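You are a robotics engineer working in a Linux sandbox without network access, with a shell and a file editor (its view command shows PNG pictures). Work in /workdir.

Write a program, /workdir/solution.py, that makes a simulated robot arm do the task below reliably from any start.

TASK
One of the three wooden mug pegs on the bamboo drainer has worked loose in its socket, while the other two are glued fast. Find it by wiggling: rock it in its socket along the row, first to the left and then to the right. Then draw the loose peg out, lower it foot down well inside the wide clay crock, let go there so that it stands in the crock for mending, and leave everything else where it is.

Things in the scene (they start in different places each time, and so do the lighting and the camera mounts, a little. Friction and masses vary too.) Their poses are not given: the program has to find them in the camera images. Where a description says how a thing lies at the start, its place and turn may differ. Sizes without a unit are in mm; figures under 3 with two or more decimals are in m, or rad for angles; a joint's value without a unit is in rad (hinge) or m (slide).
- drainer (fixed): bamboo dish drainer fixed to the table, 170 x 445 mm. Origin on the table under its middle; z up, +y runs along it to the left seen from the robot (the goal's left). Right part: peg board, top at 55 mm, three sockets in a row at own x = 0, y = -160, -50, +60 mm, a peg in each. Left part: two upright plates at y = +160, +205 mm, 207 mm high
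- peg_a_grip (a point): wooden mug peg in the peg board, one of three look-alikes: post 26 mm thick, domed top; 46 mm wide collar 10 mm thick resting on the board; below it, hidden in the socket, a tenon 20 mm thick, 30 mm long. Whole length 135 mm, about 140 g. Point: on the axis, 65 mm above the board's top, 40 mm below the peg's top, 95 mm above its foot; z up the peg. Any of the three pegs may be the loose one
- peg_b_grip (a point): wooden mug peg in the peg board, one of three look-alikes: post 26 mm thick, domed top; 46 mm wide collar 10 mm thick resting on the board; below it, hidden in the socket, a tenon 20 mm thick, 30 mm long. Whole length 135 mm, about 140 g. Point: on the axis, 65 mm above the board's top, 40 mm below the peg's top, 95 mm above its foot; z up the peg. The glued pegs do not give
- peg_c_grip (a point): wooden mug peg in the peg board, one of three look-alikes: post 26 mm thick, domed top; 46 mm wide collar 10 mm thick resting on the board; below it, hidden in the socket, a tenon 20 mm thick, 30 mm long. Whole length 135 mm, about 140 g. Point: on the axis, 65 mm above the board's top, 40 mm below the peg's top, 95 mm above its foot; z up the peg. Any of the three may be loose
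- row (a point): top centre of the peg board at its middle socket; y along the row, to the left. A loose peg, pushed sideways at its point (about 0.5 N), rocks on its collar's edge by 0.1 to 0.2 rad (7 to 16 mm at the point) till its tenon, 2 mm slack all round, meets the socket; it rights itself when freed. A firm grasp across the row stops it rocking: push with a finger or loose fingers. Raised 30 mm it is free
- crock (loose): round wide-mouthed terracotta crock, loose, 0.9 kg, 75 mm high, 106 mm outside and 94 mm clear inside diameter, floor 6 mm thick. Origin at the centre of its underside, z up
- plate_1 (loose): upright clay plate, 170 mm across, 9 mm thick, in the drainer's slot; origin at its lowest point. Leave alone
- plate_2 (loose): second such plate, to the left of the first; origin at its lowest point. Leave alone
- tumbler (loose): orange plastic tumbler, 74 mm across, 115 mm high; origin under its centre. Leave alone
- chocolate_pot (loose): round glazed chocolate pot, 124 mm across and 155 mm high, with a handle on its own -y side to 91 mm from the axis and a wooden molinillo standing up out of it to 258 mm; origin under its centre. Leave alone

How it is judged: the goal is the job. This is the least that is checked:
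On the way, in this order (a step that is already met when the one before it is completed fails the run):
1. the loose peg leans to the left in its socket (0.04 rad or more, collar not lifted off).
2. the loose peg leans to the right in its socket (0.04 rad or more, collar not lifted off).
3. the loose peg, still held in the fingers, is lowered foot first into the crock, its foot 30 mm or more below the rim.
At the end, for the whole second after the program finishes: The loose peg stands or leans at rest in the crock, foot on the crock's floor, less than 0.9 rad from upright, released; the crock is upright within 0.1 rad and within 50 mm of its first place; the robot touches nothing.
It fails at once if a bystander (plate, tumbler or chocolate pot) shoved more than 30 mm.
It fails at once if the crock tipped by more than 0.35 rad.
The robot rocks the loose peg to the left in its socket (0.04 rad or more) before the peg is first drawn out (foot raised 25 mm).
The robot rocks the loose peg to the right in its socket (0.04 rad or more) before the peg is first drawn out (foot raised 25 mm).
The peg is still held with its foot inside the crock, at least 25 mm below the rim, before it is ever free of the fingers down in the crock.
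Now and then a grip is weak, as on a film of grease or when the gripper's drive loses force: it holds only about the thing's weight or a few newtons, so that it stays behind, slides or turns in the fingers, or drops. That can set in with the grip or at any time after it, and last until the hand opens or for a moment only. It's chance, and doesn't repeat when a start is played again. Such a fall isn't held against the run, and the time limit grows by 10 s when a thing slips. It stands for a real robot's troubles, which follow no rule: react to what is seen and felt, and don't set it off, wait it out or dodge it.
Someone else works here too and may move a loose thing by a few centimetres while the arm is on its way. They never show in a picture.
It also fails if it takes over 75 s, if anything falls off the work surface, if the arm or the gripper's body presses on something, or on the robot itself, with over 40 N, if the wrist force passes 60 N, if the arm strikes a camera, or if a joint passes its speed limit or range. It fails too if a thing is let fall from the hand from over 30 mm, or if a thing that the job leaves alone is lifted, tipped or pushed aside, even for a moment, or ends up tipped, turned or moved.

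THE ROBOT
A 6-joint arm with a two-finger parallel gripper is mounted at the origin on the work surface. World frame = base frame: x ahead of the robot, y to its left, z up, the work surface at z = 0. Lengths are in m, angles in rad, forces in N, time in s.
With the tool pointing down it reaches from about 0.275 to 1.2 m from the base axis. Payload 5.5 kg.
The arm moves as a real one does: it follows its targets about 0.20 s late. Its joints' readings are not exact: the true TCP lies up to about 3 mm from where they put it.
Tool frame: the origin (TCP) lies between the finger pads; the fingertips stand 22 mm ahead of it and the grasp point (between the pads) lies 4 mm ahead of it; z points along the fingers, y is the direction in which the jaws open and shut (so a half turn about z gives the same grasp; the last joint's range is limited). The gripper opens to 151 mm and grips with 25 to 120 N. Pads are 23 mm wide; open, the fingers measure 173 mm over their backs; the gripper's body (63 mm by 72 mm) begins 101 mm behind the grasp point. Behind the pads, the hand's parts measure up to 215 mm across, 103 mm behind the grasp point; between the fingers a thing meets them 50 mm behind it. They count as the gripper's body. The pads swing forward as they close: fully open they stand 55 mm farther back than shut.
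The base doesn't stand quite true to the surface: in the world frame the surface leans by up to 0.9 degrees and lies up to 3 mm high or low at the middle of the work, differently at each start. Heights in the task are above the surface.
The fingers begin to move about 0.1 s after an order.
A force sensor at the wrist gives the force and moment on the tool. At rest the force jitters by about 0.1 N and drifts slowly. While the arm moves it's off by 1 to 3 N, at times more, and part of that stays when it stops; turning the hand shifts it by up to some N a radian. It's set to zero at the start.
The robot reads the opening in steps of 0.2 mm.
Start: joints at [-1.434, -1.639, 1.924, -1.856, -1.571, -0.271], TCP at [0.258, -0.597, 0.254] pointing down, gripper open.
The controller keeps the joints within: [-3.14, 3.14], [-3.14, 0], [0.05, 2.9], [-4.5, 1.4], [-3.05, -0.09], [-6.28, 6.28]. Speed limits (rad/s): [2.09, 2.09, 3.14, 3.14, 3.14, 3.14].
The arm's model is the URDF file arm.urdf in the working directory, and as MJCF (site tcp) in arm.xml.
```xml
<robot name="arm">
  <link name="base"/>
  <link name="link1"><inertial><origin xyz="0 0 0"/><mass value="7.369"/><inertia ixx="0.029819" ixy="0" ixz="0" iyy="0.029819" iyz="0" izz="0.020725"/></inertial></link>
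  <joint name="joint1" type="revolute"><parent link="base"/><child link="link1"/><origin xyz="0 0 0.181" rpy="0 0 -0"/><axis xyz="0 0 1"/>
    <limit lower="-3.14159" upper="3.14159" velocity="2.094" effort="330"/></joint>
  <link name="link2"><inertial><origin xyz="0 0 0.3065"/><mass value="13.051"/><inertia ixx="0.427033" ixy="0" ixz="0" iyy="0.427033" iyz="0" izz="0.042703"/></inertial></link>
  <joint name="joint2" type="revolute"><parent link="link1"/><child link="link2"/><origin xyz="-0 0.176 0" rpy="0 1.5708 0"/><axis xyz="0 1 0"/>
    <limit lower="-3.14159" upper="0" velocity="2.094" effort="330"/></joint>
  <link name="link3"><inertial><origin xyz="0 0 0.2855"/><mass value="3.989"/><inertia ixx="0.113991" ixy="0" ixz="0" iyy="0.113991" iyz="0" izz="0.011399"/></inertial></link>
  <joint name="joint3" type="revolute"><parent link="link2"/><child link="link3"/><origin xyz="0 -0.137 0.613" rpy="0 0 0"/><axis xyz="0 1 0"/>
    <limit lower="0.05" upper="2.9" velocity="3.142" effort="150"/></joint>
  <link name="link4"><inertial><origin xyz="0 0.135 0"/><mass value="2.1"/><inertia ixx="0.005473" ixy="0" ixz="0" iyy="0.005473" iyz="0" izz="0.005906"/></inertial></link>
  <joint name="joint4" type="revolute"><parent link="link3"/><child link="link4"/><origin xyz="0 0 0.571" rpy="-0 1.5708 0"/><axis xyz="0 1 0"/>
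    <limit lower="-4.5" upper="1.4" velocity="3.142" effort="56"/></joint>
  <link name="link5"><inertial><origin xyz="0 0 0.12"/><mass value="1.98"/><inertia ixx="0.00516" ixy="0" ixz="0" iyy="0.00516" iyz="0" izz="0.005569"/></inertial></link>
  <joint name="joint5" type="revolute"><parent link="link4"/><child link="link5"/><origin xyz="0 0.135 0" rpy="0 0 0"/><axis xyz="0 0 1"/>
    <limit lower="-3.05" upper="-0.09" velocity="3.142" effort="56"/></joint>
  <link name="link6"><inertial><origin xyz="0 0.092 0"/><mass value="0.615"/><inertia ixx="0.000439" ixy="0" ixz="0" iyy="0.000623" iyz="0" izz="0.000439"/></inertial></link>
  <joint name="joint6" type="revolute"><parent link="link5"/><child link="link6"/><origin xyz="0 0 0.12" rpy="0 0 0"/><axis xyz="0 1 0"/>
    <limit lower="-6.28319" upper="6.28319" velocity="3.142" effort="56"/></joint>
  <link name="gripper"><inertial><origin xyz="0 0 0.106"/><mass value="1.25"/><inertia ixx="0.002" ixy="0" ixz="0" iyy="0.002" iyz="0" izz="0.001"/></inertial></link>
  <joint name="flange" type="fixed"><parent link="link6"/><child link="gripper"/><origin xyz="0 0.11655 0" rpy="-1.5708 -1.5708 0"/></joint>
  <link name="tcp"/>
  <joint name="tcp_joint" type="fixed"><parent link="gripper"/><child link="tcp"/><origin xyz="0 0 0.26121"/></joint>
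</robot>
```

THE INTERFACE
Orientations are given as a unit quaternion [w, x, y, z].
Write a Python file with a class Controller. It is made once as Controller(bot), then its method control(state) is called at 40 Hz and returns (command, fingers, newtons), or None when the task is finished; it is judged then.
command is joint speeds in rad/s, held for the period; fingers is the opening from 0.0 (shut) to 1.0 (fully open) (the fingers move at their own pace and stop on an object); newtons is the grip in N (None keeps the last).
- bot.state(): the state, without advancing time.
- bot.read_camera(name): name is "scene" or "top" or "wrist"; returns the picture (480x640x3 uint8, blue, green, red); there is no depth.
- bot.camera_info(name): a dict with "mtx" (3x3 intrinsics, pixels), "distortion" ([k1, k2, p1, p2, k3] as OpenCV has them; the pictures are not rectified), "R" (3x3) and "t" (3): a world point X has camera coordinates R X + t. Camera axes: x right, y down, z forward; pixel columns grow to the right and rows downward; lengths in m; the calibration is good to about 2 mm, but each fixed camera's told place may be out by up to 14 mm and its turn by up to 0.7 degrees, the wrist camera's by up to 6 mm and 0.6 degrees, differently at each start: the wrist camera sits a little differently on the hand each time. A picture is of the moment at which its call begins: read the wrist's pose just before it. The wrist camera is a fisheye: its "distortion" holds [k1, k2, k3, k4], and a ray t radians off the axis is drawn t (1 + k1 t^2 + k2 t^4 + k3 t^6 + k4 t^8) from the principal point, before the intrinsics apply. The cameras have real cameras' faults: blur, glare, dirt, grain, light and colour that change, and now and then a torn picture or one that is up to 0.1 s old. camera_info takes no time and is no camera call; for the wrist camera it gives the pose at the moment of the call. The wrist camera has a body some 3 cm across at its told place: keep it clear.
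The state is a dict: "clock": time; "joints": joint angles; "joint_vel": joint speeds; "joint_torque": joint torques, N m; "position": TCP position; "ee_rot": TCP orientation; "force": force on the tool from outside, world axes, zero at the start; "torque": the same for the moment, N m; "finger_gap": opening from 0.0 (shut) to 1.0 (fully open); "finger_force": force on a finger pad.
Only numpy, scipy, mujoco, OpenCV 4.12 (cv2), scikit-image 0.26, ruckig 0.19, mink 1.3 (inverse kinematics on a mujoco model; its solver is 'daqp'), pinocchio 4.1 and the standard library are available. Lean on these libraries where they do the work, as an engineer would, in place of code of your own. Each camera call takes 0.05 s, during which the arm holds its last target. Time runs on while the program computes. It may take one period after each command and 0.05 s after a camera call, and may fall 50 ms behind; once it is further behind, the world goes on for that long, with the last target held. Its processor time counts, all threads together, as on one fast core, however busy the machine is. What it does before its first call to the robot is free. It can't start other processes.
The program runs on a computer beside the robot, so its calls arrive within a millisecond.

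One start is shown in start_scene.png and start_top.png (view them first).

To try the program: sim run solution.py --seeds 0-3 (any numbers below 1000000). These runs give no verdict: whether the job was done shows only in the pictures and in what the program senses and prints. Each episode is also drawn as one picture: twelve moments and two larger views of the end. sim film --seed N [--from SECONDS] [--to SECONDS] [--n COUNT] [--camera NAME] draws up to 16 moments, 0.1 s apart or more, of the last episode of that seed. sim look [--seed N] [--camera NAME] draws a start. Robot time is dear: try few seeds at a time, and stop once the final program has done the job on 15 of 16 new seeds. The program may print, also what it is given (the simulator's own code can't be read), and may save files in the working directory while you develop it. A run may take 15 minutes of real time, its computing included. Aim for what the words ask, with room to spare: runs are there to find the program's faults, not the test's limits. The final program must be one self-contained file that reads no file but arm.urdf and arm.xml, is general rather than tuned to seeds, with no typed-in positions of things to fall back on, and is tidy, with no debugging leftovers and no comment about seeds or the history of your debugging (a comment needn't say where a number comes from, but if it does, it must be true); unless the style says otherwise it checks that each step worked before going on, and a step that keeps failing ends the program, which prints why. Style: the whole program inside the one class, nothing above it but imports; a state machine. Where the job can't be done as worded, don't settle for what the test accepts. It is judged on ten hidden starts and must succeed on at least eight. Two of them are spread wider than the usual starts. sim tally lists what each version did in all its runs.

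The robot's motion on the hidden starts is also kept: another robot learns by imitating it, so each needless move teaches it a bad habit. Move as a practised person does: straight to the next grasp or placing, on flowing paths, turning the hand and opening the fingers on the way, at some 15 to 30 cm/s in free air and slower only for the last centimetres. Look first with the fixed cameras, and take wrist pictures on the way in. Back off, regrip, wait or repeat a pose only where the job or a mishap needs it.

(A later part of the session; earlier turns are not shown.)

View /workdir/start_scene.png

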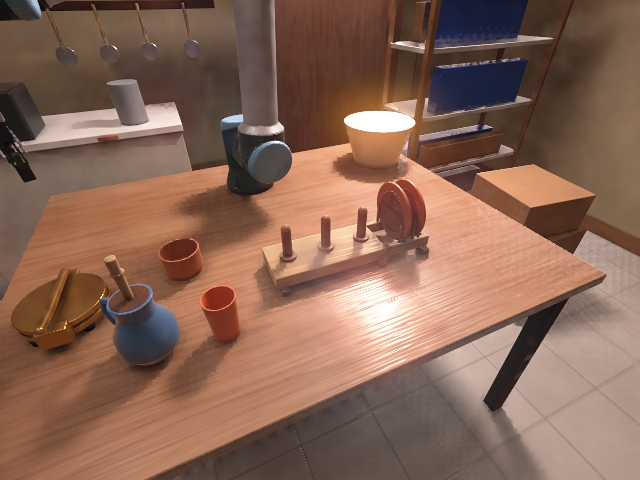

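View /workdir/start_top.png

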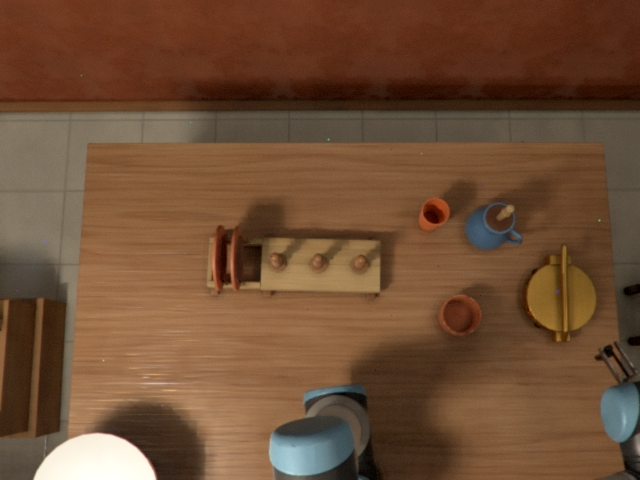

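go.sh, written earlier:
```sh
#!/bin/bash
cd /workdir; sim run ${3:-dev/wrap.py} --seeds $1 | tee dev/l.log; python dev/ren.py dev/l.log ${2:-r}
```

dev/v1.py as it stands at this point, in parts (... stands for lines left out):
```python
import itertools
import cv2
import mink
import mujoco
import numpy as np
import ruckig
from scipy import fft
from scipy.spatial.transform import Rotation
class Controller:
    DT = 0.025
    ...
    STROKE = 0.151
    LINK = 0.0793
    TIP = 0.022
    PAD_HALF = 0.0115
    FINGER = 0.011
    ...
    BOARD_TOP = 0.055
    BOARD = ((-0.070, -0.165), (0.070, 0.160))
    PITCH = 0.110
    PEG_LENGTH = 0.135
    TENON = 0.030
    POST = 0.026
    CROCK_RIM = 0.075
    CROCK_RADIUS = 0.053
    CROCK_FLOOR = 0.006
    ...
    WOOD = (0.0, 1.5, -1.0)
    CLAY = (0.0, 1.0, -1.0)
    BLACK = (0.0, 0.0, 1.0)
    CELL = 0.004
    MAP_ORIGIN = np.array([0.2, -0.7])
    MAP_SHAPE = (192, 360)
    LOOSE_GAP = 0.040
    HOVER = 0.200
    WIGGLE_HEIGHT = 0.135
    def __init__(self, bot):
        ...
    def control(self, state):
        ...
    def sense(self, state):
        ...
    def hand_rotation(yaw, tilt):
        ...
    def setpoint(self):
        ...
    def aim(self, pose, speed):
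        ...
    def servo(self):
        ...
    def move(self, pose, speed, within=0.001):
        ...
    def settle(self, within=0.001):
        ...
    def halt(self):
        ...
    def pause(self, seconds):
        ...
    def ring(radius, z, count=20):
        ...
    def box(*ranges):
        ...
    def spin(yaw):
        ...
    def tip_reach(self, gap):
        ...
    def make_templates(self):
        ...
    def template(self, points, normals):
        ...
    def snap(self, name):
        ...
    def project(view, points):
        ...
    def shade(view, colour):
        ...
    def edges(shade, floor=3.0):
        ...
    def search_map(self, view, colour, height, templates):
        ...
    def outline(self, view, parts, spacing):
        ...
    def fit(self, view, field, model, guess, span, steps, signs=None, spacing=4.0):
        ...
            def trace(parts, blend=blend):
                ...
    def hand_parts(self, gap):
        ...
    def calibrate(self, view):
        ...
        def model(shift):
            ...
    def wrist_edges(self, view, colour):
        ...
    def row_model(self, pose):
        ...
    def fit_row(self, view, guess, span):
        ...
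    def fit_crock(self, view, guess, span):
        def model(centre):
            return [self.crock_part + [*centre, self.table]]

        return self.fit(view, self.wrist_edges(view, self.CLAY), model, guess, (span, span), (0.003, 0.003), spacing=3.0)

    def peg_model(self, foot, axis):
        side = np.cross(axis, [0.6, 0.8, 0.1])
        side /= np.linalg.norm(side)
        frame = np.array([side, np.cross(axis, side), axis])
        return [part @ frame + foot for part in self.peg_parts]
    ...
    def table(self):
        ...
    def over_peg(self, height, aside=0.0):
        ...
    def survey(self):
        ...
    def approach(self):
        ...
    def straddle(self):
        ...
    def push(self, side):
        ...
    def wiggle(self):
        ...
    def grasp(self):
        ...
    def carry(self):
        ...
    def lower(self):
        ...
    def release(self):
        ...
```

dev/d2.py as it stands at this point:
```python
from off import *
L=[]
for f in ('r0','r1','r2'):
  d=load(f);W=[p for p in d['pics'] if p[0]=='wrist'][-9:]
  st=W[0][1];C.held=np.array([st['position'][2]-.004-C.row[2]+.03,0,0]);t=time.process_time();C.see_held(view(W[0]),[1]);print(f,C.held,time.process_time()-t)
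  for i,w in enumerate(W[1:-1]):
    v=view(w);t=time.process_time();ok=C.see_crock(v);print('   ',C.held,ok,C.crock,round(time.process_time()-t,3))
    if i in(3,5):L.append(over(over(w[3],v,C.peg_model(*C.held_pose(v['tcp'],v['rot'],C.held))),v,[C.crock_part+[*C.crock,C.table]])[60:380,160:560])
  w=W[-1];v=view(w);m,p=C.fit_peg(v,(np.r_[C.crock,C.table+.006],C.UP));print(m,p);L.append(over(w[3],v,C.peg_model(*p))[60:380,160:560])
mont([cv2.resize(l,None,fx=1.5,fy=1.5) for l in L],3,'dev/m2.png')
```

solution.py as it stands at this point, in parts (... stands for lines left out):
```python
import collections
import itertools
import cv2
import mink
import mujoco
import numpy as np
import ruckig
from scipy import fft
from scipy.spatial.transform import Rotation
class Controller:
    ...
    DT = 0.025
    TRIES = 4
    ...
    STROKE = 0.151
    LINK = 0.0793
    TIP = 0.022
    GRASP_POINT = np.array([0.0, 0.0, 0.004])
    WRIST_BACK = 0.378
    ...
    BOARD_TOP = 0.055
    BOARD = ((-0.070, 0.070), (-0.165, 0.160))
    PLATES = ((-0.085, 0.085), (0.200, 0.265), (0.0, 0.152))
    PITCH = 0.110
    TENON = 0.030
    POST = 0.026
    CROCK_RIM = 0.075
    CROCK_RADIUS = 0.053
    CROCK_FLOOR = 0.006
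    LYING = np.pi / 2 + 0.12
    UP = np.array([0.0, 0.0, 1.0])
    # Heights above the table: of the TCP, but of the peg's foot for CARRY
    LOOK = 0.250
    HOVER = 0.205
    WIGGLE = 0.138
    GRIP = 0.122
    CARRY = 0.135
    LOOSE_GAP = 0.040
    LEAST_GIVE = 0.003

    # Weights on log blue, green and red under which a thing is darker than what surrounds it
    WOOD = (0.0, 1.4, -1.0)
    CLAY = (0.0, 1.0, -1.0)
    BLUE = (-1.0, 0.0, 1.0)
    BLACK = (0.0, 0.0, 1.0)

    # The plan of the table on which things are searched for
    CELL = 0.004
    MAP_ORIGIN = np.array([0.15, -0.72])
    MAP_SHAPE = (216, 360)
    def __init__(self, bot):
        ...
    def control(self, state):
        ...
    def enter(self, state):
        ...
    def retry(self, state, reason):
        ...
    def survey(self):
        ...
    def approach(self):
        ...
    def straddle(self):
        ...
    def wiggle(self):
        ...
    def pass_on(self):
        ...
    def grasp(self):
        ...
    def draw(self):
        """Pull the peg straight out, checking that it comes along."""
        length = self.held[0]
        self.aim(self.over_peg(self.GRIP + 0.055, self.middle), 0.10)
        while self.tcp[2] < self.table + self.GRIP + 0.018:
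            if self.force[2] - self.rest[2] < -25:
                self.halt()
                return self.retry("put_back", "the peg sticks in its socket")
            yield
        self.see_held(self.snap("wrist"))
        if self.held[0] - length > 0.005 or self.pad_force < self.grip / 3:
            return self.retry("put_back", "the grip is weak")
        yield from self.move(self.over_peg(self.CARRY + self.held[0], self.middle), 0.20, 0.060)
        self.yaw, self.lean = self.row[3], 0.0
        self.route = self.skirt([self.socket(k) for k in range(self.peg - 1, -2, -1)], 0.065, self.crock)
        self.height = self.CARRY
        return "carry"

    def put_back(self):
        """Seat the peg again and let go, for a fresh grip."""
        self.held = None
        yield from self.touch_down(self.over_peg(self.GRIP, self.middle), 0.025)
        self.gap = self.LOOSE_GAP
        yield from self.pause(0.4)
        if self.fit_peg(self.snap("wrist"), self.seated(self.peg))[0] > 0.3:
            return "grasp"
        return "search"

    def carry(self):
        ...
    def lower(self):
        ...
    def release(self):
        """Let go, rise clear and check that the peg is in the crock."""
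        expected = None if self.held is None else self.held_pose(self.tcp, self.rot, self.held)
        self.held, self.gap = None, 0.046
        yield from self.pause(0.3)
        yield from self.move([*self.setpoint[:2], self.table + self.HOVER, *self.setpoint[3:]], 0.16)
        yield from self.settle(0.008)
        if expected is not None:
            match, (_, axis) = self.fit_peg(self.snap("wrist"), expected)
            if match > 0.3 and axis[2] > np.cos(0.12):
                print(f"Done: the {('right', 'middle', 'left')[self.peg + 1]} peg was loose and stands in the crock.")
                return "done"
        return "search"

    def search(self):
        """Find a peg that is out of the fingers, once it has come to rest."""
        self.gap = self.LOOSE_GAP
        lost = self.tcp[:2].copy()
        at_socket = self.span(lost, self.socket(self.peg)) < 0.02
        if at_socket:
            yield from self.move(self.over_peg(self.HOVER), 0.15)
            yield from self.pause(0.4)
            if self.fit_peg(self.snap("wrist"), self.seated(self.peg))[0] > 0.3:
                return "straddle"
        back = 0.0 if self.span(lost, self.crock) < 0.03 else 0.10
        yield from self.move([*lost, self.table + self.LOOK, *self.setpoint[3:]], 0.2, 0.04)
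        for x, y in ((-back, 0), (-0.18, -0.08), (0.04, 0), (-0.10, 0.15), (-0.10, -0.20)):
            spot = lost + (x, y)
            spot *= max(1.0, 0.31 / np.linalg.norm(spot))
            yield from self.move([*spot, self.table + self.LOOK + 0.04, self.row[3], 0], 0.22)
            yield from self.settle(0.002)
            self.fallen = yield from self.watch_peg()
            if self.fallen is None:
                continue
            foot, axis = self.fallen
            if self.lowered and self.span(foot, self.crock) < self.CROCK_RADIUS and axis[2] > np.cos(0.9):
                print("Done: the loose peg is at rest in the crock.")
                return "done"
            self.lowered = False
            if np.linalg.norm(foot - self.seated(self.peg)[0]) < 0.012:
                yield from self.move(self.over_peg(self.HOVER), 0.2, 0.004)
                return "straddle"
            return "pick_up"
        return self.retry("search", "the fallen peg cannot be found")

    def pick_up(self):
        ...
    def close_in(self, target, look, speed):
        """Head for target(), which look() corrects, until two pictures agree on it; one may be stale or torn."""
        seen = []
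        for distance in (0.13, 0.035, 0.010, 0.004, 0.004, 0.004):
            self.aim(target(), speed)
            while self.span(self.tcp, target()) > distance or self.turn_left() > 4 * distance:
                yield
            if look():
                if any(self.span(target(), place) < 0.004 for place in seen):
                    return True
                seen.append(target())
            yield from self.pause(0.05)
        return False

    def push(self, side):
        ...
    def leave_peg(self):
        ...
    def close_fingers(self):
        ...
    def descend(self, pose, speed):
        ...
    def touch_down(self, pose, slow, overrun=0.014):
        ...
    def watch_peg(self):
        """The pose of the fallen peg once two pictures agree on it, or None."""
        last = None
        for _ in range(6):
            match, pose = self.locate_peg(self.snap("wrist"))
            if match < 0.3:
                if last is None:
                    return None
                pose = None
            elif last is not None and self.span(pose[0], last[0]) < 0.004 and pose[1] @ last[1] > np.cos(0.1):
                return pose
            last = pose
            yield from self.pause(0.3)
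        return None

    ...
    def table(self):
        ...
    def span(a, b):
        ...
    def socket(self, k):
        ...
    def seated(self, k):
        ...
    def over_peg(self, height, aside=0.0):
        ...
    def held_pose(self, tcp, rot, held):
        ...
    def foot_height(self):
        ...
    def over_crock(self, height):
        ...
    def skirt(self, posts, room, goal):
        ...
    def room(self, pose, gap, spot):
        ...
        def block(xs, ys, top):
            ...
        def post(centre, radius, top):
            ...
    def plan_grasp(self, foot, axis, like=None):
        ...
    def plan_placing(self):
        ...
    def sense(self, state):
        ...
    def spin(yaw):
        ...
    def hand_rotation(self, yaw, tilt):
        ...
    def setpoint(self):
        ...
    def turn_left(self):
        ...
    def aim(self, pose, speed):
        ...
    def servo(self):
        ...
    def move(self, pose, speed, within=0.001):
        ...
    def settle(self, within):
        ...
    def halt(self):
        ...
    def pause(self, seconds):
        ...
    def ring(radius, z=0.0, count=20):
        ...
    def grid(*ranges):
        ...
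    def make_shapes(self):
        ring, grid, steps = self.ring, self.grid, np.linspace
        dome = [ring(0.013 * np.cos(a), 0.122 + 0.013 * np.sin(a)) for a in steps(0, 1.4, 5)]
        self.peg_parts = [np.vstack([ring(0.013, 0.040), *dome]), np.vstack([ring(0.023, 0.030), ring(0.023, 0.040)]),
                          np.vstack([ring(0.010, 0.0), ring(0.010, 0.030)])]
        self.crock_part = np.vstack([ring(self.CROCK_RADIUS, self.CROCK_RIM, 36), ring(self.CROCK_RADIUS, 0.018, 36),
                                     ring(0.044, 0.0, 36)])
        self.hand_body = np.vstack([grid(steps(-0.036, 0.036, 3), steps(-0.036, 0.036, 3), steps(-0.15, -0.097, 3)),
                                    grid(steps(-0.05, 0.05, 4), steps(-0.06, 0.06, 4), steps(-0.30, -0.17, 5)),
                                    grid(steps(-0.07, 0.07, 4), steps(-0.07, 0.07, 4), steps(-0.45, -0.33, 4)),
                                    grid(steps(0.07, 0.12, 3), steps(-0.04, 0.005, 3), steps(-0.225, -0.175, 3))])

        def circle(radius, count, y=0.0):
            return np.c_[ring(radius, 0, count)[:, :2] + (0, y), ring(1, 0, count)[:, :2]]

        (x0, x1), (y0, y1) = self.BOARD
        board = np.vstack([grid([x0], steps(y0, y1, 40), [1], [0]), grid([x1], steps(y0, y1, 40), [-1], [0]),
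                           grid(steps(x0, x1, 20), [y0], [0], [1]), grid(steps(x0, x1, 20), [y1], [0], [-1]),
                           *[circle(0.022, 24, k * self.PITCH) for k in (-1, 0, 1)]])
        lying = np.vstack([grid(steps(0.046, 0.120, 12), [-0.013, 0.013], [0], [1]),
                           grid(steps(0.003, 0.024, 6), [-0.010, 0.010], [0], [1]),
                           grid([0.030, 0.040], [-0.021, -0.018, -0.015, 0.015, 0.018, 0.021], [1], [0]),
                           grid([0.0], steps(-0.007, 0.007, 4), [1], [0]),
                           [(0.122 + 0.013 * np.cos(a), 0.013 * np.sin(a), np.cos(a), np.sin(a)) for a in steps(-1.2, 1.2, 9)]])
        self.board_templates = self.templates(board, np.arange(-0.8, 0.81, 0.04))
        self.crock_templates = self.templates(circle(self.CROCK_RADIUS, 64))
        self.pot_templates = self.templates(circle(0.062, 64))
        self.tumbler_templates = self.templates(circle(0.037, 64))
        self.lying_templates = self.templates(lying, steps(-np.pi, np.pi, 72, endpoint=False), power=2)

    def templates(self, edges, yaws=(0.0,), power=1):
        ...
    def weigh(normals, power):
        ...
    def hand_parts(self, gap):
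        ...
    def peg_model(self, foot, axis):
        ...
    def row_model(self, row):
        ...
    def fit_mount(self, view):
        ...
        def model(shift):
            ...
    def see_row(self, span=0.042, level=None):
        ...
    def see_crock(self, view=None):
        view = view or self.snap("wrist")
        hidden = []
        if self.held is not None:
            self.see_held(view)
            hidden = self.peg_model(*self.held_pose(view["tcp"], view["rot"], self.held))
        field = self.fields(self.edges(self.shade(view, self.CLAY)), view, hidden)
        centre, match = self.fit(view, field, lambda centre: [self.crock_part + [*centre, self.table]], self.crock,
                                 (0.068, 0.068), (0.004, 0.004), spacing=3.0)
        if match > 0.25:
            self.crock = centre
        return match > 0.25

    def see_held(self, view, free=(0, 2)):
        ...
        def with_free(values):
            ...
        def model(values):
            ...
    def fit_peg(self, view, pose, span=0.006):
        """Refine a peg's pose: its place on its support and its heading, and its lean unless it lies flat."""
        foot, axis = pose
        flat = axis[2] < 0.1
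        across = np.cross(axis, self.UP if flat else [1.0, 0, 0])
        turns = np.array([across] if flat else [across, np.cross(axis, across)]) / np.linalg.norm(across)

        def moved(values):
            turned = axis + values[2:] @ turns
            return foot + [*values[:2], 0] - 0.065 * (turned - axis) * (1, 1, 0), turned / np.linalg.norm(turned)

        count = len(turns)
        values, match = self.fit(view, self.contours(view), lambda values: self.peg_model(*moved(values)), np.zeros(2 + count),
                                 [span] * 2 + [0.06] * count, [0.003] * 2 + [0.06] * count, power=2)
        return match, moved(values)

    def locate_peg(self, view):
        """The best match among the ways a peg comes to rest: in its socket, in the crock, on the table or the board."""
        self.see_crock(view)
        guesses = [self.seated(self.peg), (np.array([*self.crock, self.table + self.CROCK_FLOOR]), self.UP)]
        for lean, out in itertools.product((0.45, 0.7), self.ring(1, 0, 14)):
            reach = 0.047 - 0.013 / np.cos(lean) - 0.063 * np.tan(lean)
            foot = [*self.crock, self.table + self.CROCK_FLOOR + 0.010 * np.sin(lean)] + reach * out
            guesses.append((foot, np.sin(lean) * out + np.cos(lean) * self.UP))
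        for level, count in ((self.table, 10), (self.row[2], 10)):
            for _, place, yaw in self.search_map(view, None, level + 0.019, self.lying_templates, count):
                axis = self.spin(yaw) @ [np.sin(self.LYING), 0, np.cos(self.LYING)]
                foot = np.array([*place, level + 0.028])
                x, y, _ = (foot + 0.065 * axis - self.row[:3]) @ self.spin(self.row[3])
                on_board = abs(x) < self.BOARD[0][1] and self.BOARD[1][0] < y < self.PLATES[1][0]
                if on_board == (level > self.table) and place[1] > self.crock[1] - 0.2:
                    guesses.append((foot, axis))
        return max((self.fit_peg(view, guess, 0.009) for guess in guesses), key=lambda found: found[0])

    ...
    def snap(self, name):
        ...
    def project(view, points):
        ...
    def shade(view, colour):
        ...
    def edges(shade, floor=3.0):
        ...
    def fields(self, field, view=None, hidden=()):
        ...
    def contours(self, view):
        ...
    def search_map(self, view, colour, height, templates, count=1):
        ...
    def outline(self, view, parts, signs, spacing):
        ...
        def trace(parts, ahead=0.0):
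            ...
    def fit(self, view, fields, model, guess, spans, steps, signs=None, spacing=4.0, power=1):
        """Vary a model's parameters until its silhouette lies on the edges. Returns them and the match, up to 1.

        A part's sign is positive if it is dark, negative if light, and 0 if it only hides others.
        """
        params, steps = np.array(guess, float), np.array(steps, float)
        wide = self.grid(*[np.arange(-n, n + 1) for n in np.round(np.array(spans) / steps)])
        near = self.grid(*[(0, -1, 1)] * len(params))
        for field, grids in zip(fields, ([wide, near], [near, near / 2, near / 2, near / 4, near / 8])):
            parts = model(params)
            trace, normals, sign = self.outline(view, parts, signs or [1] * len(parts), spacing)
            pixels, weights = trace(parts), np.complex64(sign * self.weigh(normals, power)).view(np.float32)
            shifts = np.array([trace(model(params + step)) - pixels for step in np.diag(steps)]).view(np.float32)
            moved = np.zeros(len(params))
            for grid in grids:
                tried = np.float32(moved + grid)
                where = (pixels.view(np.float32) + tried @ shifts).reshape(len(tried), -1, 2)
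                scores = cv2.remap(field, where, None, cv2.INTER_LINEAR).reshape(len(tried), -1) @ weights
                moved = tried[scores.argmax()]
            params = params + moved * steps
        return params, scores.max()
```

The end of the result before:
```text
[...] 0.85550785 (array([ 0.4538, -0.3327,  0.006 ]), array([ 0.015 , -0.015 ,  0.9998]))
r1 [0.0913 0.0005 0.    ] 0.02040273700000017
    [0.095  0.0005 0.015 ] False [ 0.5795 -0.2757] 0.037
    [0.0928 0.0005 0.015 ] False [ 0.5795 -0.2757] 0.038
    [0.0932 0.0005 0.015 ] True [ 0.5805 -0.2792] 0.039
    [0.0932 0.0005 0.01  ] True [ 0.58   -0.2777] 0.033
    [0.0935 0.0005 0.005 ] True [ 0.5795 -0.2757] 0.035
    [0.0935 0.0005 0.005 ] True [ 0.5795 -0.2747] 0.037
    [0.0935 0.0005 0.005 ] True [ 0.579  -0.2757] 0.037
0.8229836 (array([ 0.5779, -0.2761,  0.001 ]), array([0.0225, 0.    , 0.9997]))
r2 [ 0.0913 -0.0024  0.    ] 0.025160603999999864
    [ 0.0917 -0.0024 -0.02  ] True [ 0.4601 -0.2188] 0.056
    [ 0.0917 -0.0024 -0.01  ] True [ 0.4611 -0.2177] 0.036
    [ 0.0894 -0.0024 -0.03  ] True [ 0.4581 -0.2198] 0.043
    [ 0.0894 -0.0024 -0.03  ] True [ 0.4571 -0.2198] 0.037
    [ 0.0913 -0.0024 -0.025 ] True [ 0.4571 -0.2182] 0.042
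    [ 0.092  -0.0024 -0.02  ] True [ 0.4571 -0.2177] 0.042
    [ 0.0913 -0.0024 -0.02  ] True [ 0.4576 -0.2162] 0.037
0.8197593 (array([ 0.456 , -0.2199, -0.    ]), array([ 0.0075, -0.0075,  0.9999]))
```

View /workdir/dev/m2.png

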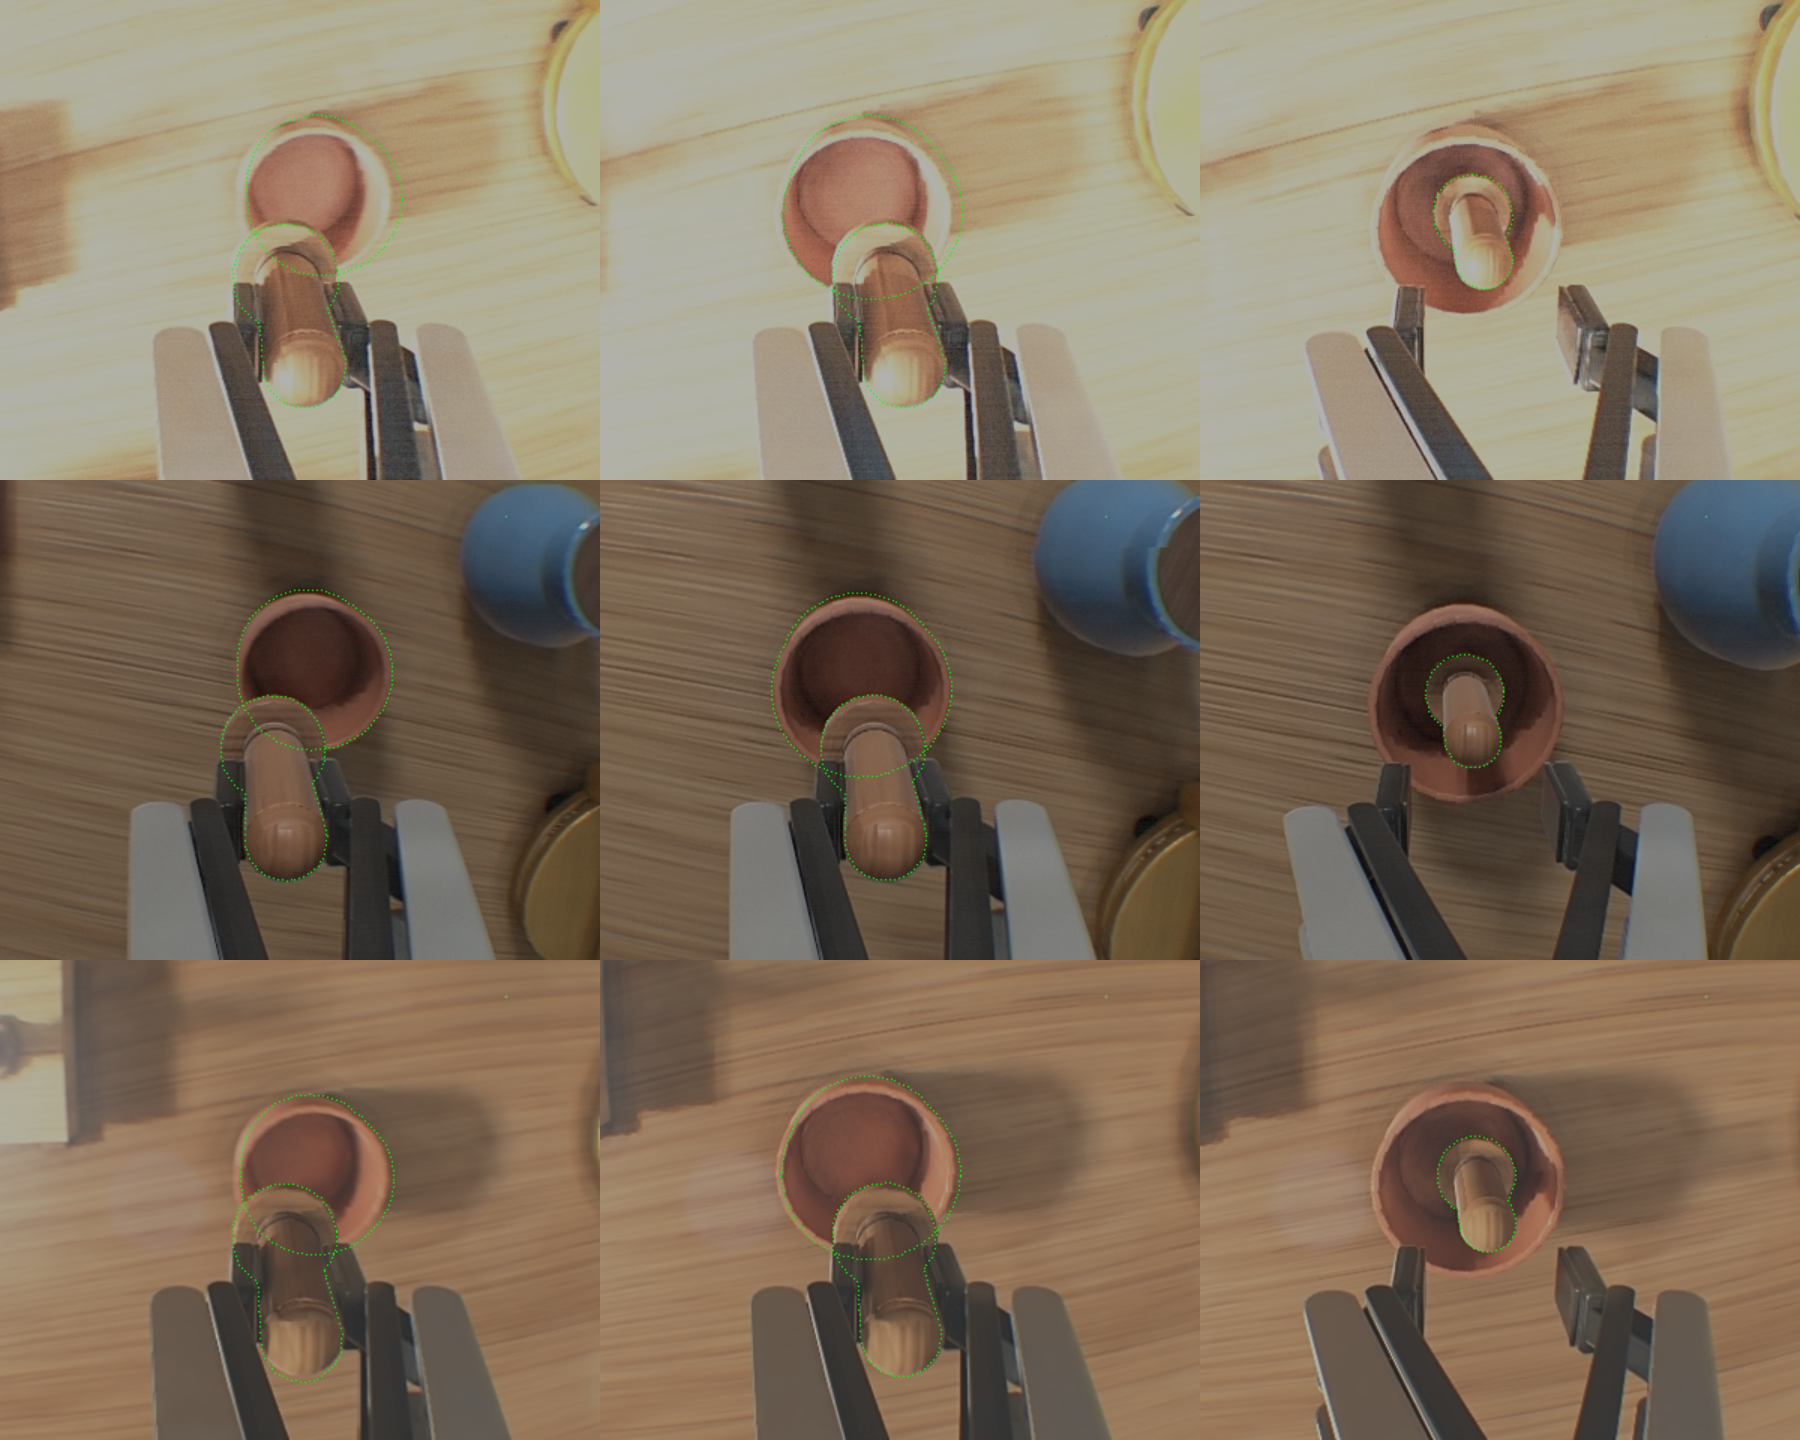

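```bash
cd /workdir; python - <<'E'
s=open('solution.py').read()
def R(a,b,n=1):
    global s
    assert s.count(a)>=1,a
    s=s.replace(a,b)
R("np.complex64(sign * self.weigh(normals, power))","np.complex64(sign ** power * self.weigh(normals, power))")
R('''        field = self.fields(self.edges(self.shade(view, self.CLAY)), view, hidden)
        centre, match = self.fit(view, field, lambda centre: [self.crock_part + [*centre, self.table]], self.crock,
                                 (0.068, 0.068), (0.004, 0.004), spacing=3.0)
        if match > 0.25:
            self.crock = centre
        return match > 0.25
''','''
        def model(centre):
            return [part + [*centre, self.table] for part in self.crock_parts]

        field = self.fields(self.edges(self.shade(view, self.CLAY)), view, hidden)
        centre, match = self.fit(view, field, lambda centre: model(centre)[:1], self.crock, (0.068, 0.068), (0.004, 0.004))
        if match > 0.25:
            self.crock, _ = self.fit(view, self.contours(view), model, centre, (0.006, 0.006), (0.002, 0.002), (-1, -1), power=2)
        return match > 0.25
''')
R('''        self.crock_part = np.vstack([ring(self.CROCK_RADIUS, self.CROCK_RIM, 36), ring(self.CROCK_RADIUS, 0.018, 36),
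                                     ring(0.044, 0.0, 36)])
''','''        self.crock_parts = [np.vstack([ring(self.CROCK_RADIUS, self.CROCK_RIM, 36), ring(self.CROCK_RADIUS, 0.018, 36),
                                       ring(0.044, 0.0, 36)]), ring(0.047, self.CROCK_RIM, 36)]
''')
R('''                if on_board == (level > self.table) and place[1] > self.crock[1] - 0.2:
''','''                clear = min(self.span(foot + k * axis, self.crock) for k in (0.0, 0.065, 0.13)) > self.CROCK_RADIUS
                if on_board == (level > self.table) and clear and place[1] > self.crock[1] - 0.2:
''')
R('''        return match, moved(values)
''','''        return match - (0.0 if flat else self.END_ON), moved(values)
''')
R('''    LEAST_GIVE = 0.003
''','''    LEAST_GIVE = 0.003

    # The least match that counts as a peg, and the handicap of one seen end on, whose short outline fits more by chance
    PEG_MATCH = 0.38
    END_ON = 0.15
''')
R("[0] > 0.3:","[0] > self.PEG_MATCH:");R("if match > 0.3 and","if match > self.PEG_MATCH and");R("if match < 0.3:","if match < self.PEG_MATCH:")
R("self.held[0] - length > 0.005","self.held[0] - length > 0.008");R("self.GRIP + 0.018","self.GRIP + 0.020")
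R("self.span(target(), place) < 0.004","self.span(target(), place) < 0.0045")
open('solution.py','w').write(s)
w=open('dev/wrap.py').read()
w=w.replace("    def hook(",'''    def fit(s,*a,**k):
        r=super().fit(*a,**k);s.lastfit=r;return r
    def see_row(s,*a,**k):
        r=super().see_row(*a,**k);print('    %.2f row'%s.clock,s.lastfit[0],round(float(s.lastfit[1]),2));return r
    def see_crock(s,*a,**k):
        r=super().see_crock(*a,**k);print('    %.2f crock'%s.clock,r,s.crock,round(float(s.lastfit[1]),2));return r
    def see_held(s,*a,**k):
        r=super().see_held(*a,**k);print('    %.2f held'%s.clock,s.held,round(float(s.lastfit[1]),2),'pad %.1f'%s.pad_force);return r
    def push(s,side):
        r=yield from super().push(side);print('    push',s.peg,side,np.array(r,float)*1e3);return r
    def locate_peg(s,v):
        s.quiet=True;r=super().locate_peg(v);s.quiet=False;print('    %.2f locate'%s.clock,r);return r
    quiet=False
    def fit_peg(s,*a,**k):
        r=super().fit_peg(*a,**k)
        if not s.quiet:print('    fit_peg',r)
        return r
    def plan_grasp(s,*a,**k):
        r=super().plan_grasp(*a,**k);print('    plan_grasp',r);return r
    def plan_placing(s):
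        r=super().plan_placing();print('    plan_placing',r);return r
    def touch_down(s,pose,*a,**k):
        r=yield from super().touch_down(pose,*a,**k);print('    touch',r,'%.1f mm'%((s.tcp[2]-pose[2])*1e3));return r
    def hook(''')
open('dev/wrap.py','w').write(w)
E
sed -i 's/C.crock_part+\[\*C.crock,C.table\]\]/C.crock_parts[0]+[*C.crock,C.table]]/' dev/d2.py; python dev/d2.py | head -30; dev/go.sh 11-14
```

```text
r0 [0.0913 0.     0.    ] 0.03559343000000004
    [0.0924 0.     0.    ] False [ 0.454  -0.3339] 0.044
    [0.0901 0.     0.035 ] False [ 0.454  -0.3339] 0.04
    [ 0.092  0.    -0.01 ] True [ 0.4563 -0.3266] 0.041
    [0.0901 0.     0.035 ] True [ 0.4585 -0.3224] 0.041
    [0.0901 0.     0.035 ] True [ 0.4538 -0.3274] 0.033
    [0.0905 0.     0.03  ] True [ 0.4535 -0.3276] 0.043
    [0.0916 0.     0.    ] True [ 0.4583 -0.3324] 0.047
0.7045648 (array([ 0.454, -0.333,  0.006]), array([ 0.0075, -0.0075,  0.9999]))
r1 [0.0913 0.0005 0.    ] 0.025591164999999805
    [0.095  0.0005 0.015 ] False [ 0.5795 -0.2757] 0.042
    [0.0928 0.0005 0.015 ] False [ 0.5795 -0.2757] 0.038
    [0.0932 0.0005 0.015 ] True [ 0.5797 -0.2782] 0.037
    [0.0932 0.0005 0.01  ] True [ 0.579  -0.2772] 0.03
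    [0.0935 0.0005 0.005 ] True [ 0.5787 -0.2762] 0.04
    [0.0935 0.0005 0.005 ] True [ 0.5792 -0.2752] 0.039
    [0.0935 0.0005 0.005 ] True [ 0.5795 -0.2762] 0.041
0.67400813 (array([ 0.578 , -0.2759,  0.001 ]), array([0.0225, 0.    , 0.9997]))
r2 [ 0.0913 -0.0024  0.    ] 0.02325987900000026
    [ 0.0917 -0.0024 -0.02  ] True [ 0.4604 -0.2185] 0.041
    [ 0.0917 -0.0024 -0.01  ] True [ 0.4604 -0.2157] 0.038
    [ 0.0894 -0.0024 -0.03  ] True [ 0.4596 -0.219 ] 0.039
    [ 0.0894 -0.0024 -0.03  ] True [ 0.4594 -0.2157] 0.037
    [ 0.0913 -0.0024 -0.025 ] True [ 0.4596 -0.215 ] 0.039
    [ 0.092  -0.0024 -0.02  ] True [ 0.4599 -0.2145] 0.04
    [ 0.0913 -0.0024 -0.02  ] True [ 0.4606 -0.2155] 0.04
0.68654656 (array([ 0.456 , -0.2199, -0.    ]), array([ 0.0075, -0.0075,  0.9999]))
seed 11: ran (16.34 s, 0.29 s of it while the program computed)
  peaks (forces smoothed over 0.04 s; joint_speed as a share of its limit): {'wrist_N': 8.39, 'joint_speed': 0.34}
  printed:
      >0.00 survey
      >0.03 approach
        2.79 row [ 0.4993  0.1881  0.044  -0.2075] 0.39
        3.22 row [ 0.5     0.187   0.0425 -0.2075] 0.34
      >3.22 straddle
        3.67 row [ 0.4996  0.187   0.0365 -0.21  ] 0.35
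      >4.09 wiggle
        push -1 1 [ 9.1394 22.4849]
        push -1 -1 [ -3.3764 -18.9119]
      >7.79 grasp
        8.89 held [ 0.0934 -0.0006  0.    ] 0.29 pad 29.4
      >8.89 draw
        9.44 held [ 0.0941 -0.0006 -0.01  ] 0.35 pad 29.8
      >9.57 carry
        11.27 held [ 0.0941 -0.0006 -0.01  ] 0.4 pad 19.6
        11.27 crock True [ 0.4753 -0.4047] 0.67
        11.77 held [ 0.0941 -0.0006 -0.01  ] 0.4 pad 19.6
        11.77 crock True [ 0.4768 -0.4042] 0.47
      >11.77 lower
        12.24 held [ 0.093  -0.0006  0.015 ] 0.44 pad 19.6
        12.24 crock True [ 0.4763 -0.403 ] 0.48
        touch True 2.3 mm
      >13.74 release
        fit_peg (np.float32(0.640254), (array([ 0.4762, -0.4054, -0.0007]), array([0.0073, 0.0117, 0.9999])))
    Done: the right peg was loose and stands in the crock.
      >14.99 done
    /workdir/data/g2151.pkl
seed 12: ran (14.72 s, 0.28 s of it while the program computed)
  peaks (forces smoothed over 0.04 s; joint_speed as a share of its limit): {'wrist_N': 18.69, 'joint_speed': 0.3}
  printed:
      >0.00 survey
      >0.03 approach
        2.35 row [ 0.4786  0.0485  0.0515 -0.1425] 0.37
        2.73 row [ 0.4794  0.0474  0.0515 -0.14  ] 0.28
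      >2.73 straddle
        3.17 row [ 0.4809  0.0474  0.058  -0.1475] 0.27
      >3.60 wiggle
        push -1 1 [ 6.7523 21.1654]
        push -1 -1 [ -5.6899 -22.0555]
      >7.30 grasp
        8.40 held [ 0.0935 -0.0029  0.    ] 0.37 pad 29.3
      >8.40 draw
        8.95 held [ 0.0939 -0.0029 -0.02  ] 0.46 pad 29.9
      >9.07 carry
        9.60 held [ 0.0939 -0.0029 -0.01  ] 0.42 pad 29.9
        9.60 crock True [ 0.5414 -0.2189] 0.65
        10.07 held [ 0.0939 -0.0029 -0.02  ] 0.48 pad 29.9
        10.07 crock True [ 0.5404 -0.2179] 0.45
      >10.07 lower
        10.55 held [ 0.0943 -0.0029 -0.01  ] 0.5 pad 29.9
        10.55 crock True [ 0.5394 -0.2134] 0.46
        touch True 0.7 mm
      >12.12 release
        fit_peg (np.float32(0.7058259), (array([ 0.5378, -0.2135,  0.0032]), array([0.0128, 0.0013, 0.9999])))
    Done: the right peg was loose and stands in the crock.
      >13.38 done
    /workdir/data/g2150.pkl
seed 13: ran (15.65 s, 0.07 s of it while the program computed)
  peaks (forces smoothed over 0.04 s; joint_speed as a share of its limit): {'wrist_N': 17.32, 'joint_speed': 0.27}
  printed:
      >0.00 survey
      >0.03 approach
        2.55 row [ 0.6124  0.1055  0.0505 -0.1   ] 0.35
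        2.88 row [ 0.6124  0.1059  0.0485 -0.0975] 0.32
      >2.88 straddle
        3.33 row [ 0.612   0.1059  0.049  -0.1   ] 0.33
      >3.75 wiggle
        push -1 1 [ 7.9491 21.5581]
        push -1 -1 [ -4.4064 -19.9183]
      >7.40 grasp
        8.50 held [ 0.0934 -0.002   0.    ] 0.39 pad 29.5
      >8.50 draw
        9.05 held [ 0.0938 -0.002   0.    ] 0.4 pad 29.8
      >9.18 carry
        10.45 held [ 0.0938 -0.002  -0.01  ] 0.37 pad 29.8
        10.45 crock True [ 0.4469 -0.3334] 0.56
        10.90 held [ 0.0938 -0.002   0.    ] 0.45 pad 29.8
        10.90 crock True [ 0.4474 -0.3311] 0.45
      >10.90 lower
        11.38 held [ 0.0938 -0.002   0.005 ] 0.49 pad 29.8
        11.38 crock True [ 0.4506 -0.3326] 0.43
        touch True -0.4 mm
      >13.03 release
        fit_peg (np.float32(0.72378564), (array([ 0.4527, -0.3351, -0.0009]), array([-0.0024, -0.0007,  1.    ])))
    Done: the right peg was loose and stands in the crock.
      >14.30 done
    /workdir/data/g2152.pkl
seed 14: ran (18.06 s, 0.26 s of it while the program computed)
  peaks (forces smoothed over 0.04 s; joint_speed as a share of its limit): {'wrist_N': 21.84, 'joint_speed': 0.25}
  printed:
      >0.00 survey
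      >0.03 approach
        2.53 row [0.6388 0.0063 0.0525 0.165 ] 0.34
        2.88 row [0.638  0.0048 0.051  0.1675] 0.33
      >2.88 straddle
        3.33 row [0.638  0.0044 0.0515 0.165 ] 0.3
      >3.78 wiggle
        push -1 1 [7.5099 7.5099]
      >4.48 pass_on
      >5.58 straddle
        5.98 row [0.6402 0.0066 0.0565 0.1575] 0.3
      >6.43 wiggle
        push 0 1 [ 5.5707 19.4875]
        push 0 -1 [ -6.6739 -22.6011]
      >9.98 grasp
        11.08 held [ 0.0935 -0.0031  0.    ] 0.4 pad 29.3
      >11.08 draw
        11.63 held [ 0.0928 -0.0031 -0.005 ] 0.38 pad 29.8
      >11.73 carry
        12.76 held [ 0.092  -0.0031 -0.015 ] 0.34 pad 29.8
        12.76 crock False [ 0.386  -0.1552] 0.09
        13.18 held [ 0.0943 -0.0031 -0.015 ] 0.5 pad 29.8
        13.18 crock True [ 0.3905 -0.1512] 0.44
        13.31 held [ 0.0939 -0.0031 -0.015 ] 0.48 pad 29.8
        13.31 crock True [ 0.3903 -0.1515] 0.46
      >13.31 lower
        13.78 held [ 0.0939 -0.0031 -0.015 ] 0.47 pad 29.8
        13.78 crock True [ 0.3905 -0.1507] 0.45
        touch True -1.0 mm
      >15.46 release
        fit_peg (np.float32(0.6696278), (array([ 0.3884, -0.1511,  0.001 ]), array([ 0.0077, -0.0023,  1.    ])))
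    Done: the middle peg was loose and stands in the crock.
      >16.71 done
    /workdir/data/g2155.pkl
seed 11 drawn, picture: /workdir/pics/film_51_11.png
seed 12 drawn, picture: /workdir/pics/film_51_12.png
seed 13 drawn, picture: /workdir/pics/film_51_13.png
seed 14 drawn, picture: /workdir/pics/film_51_14.png
4 run
```

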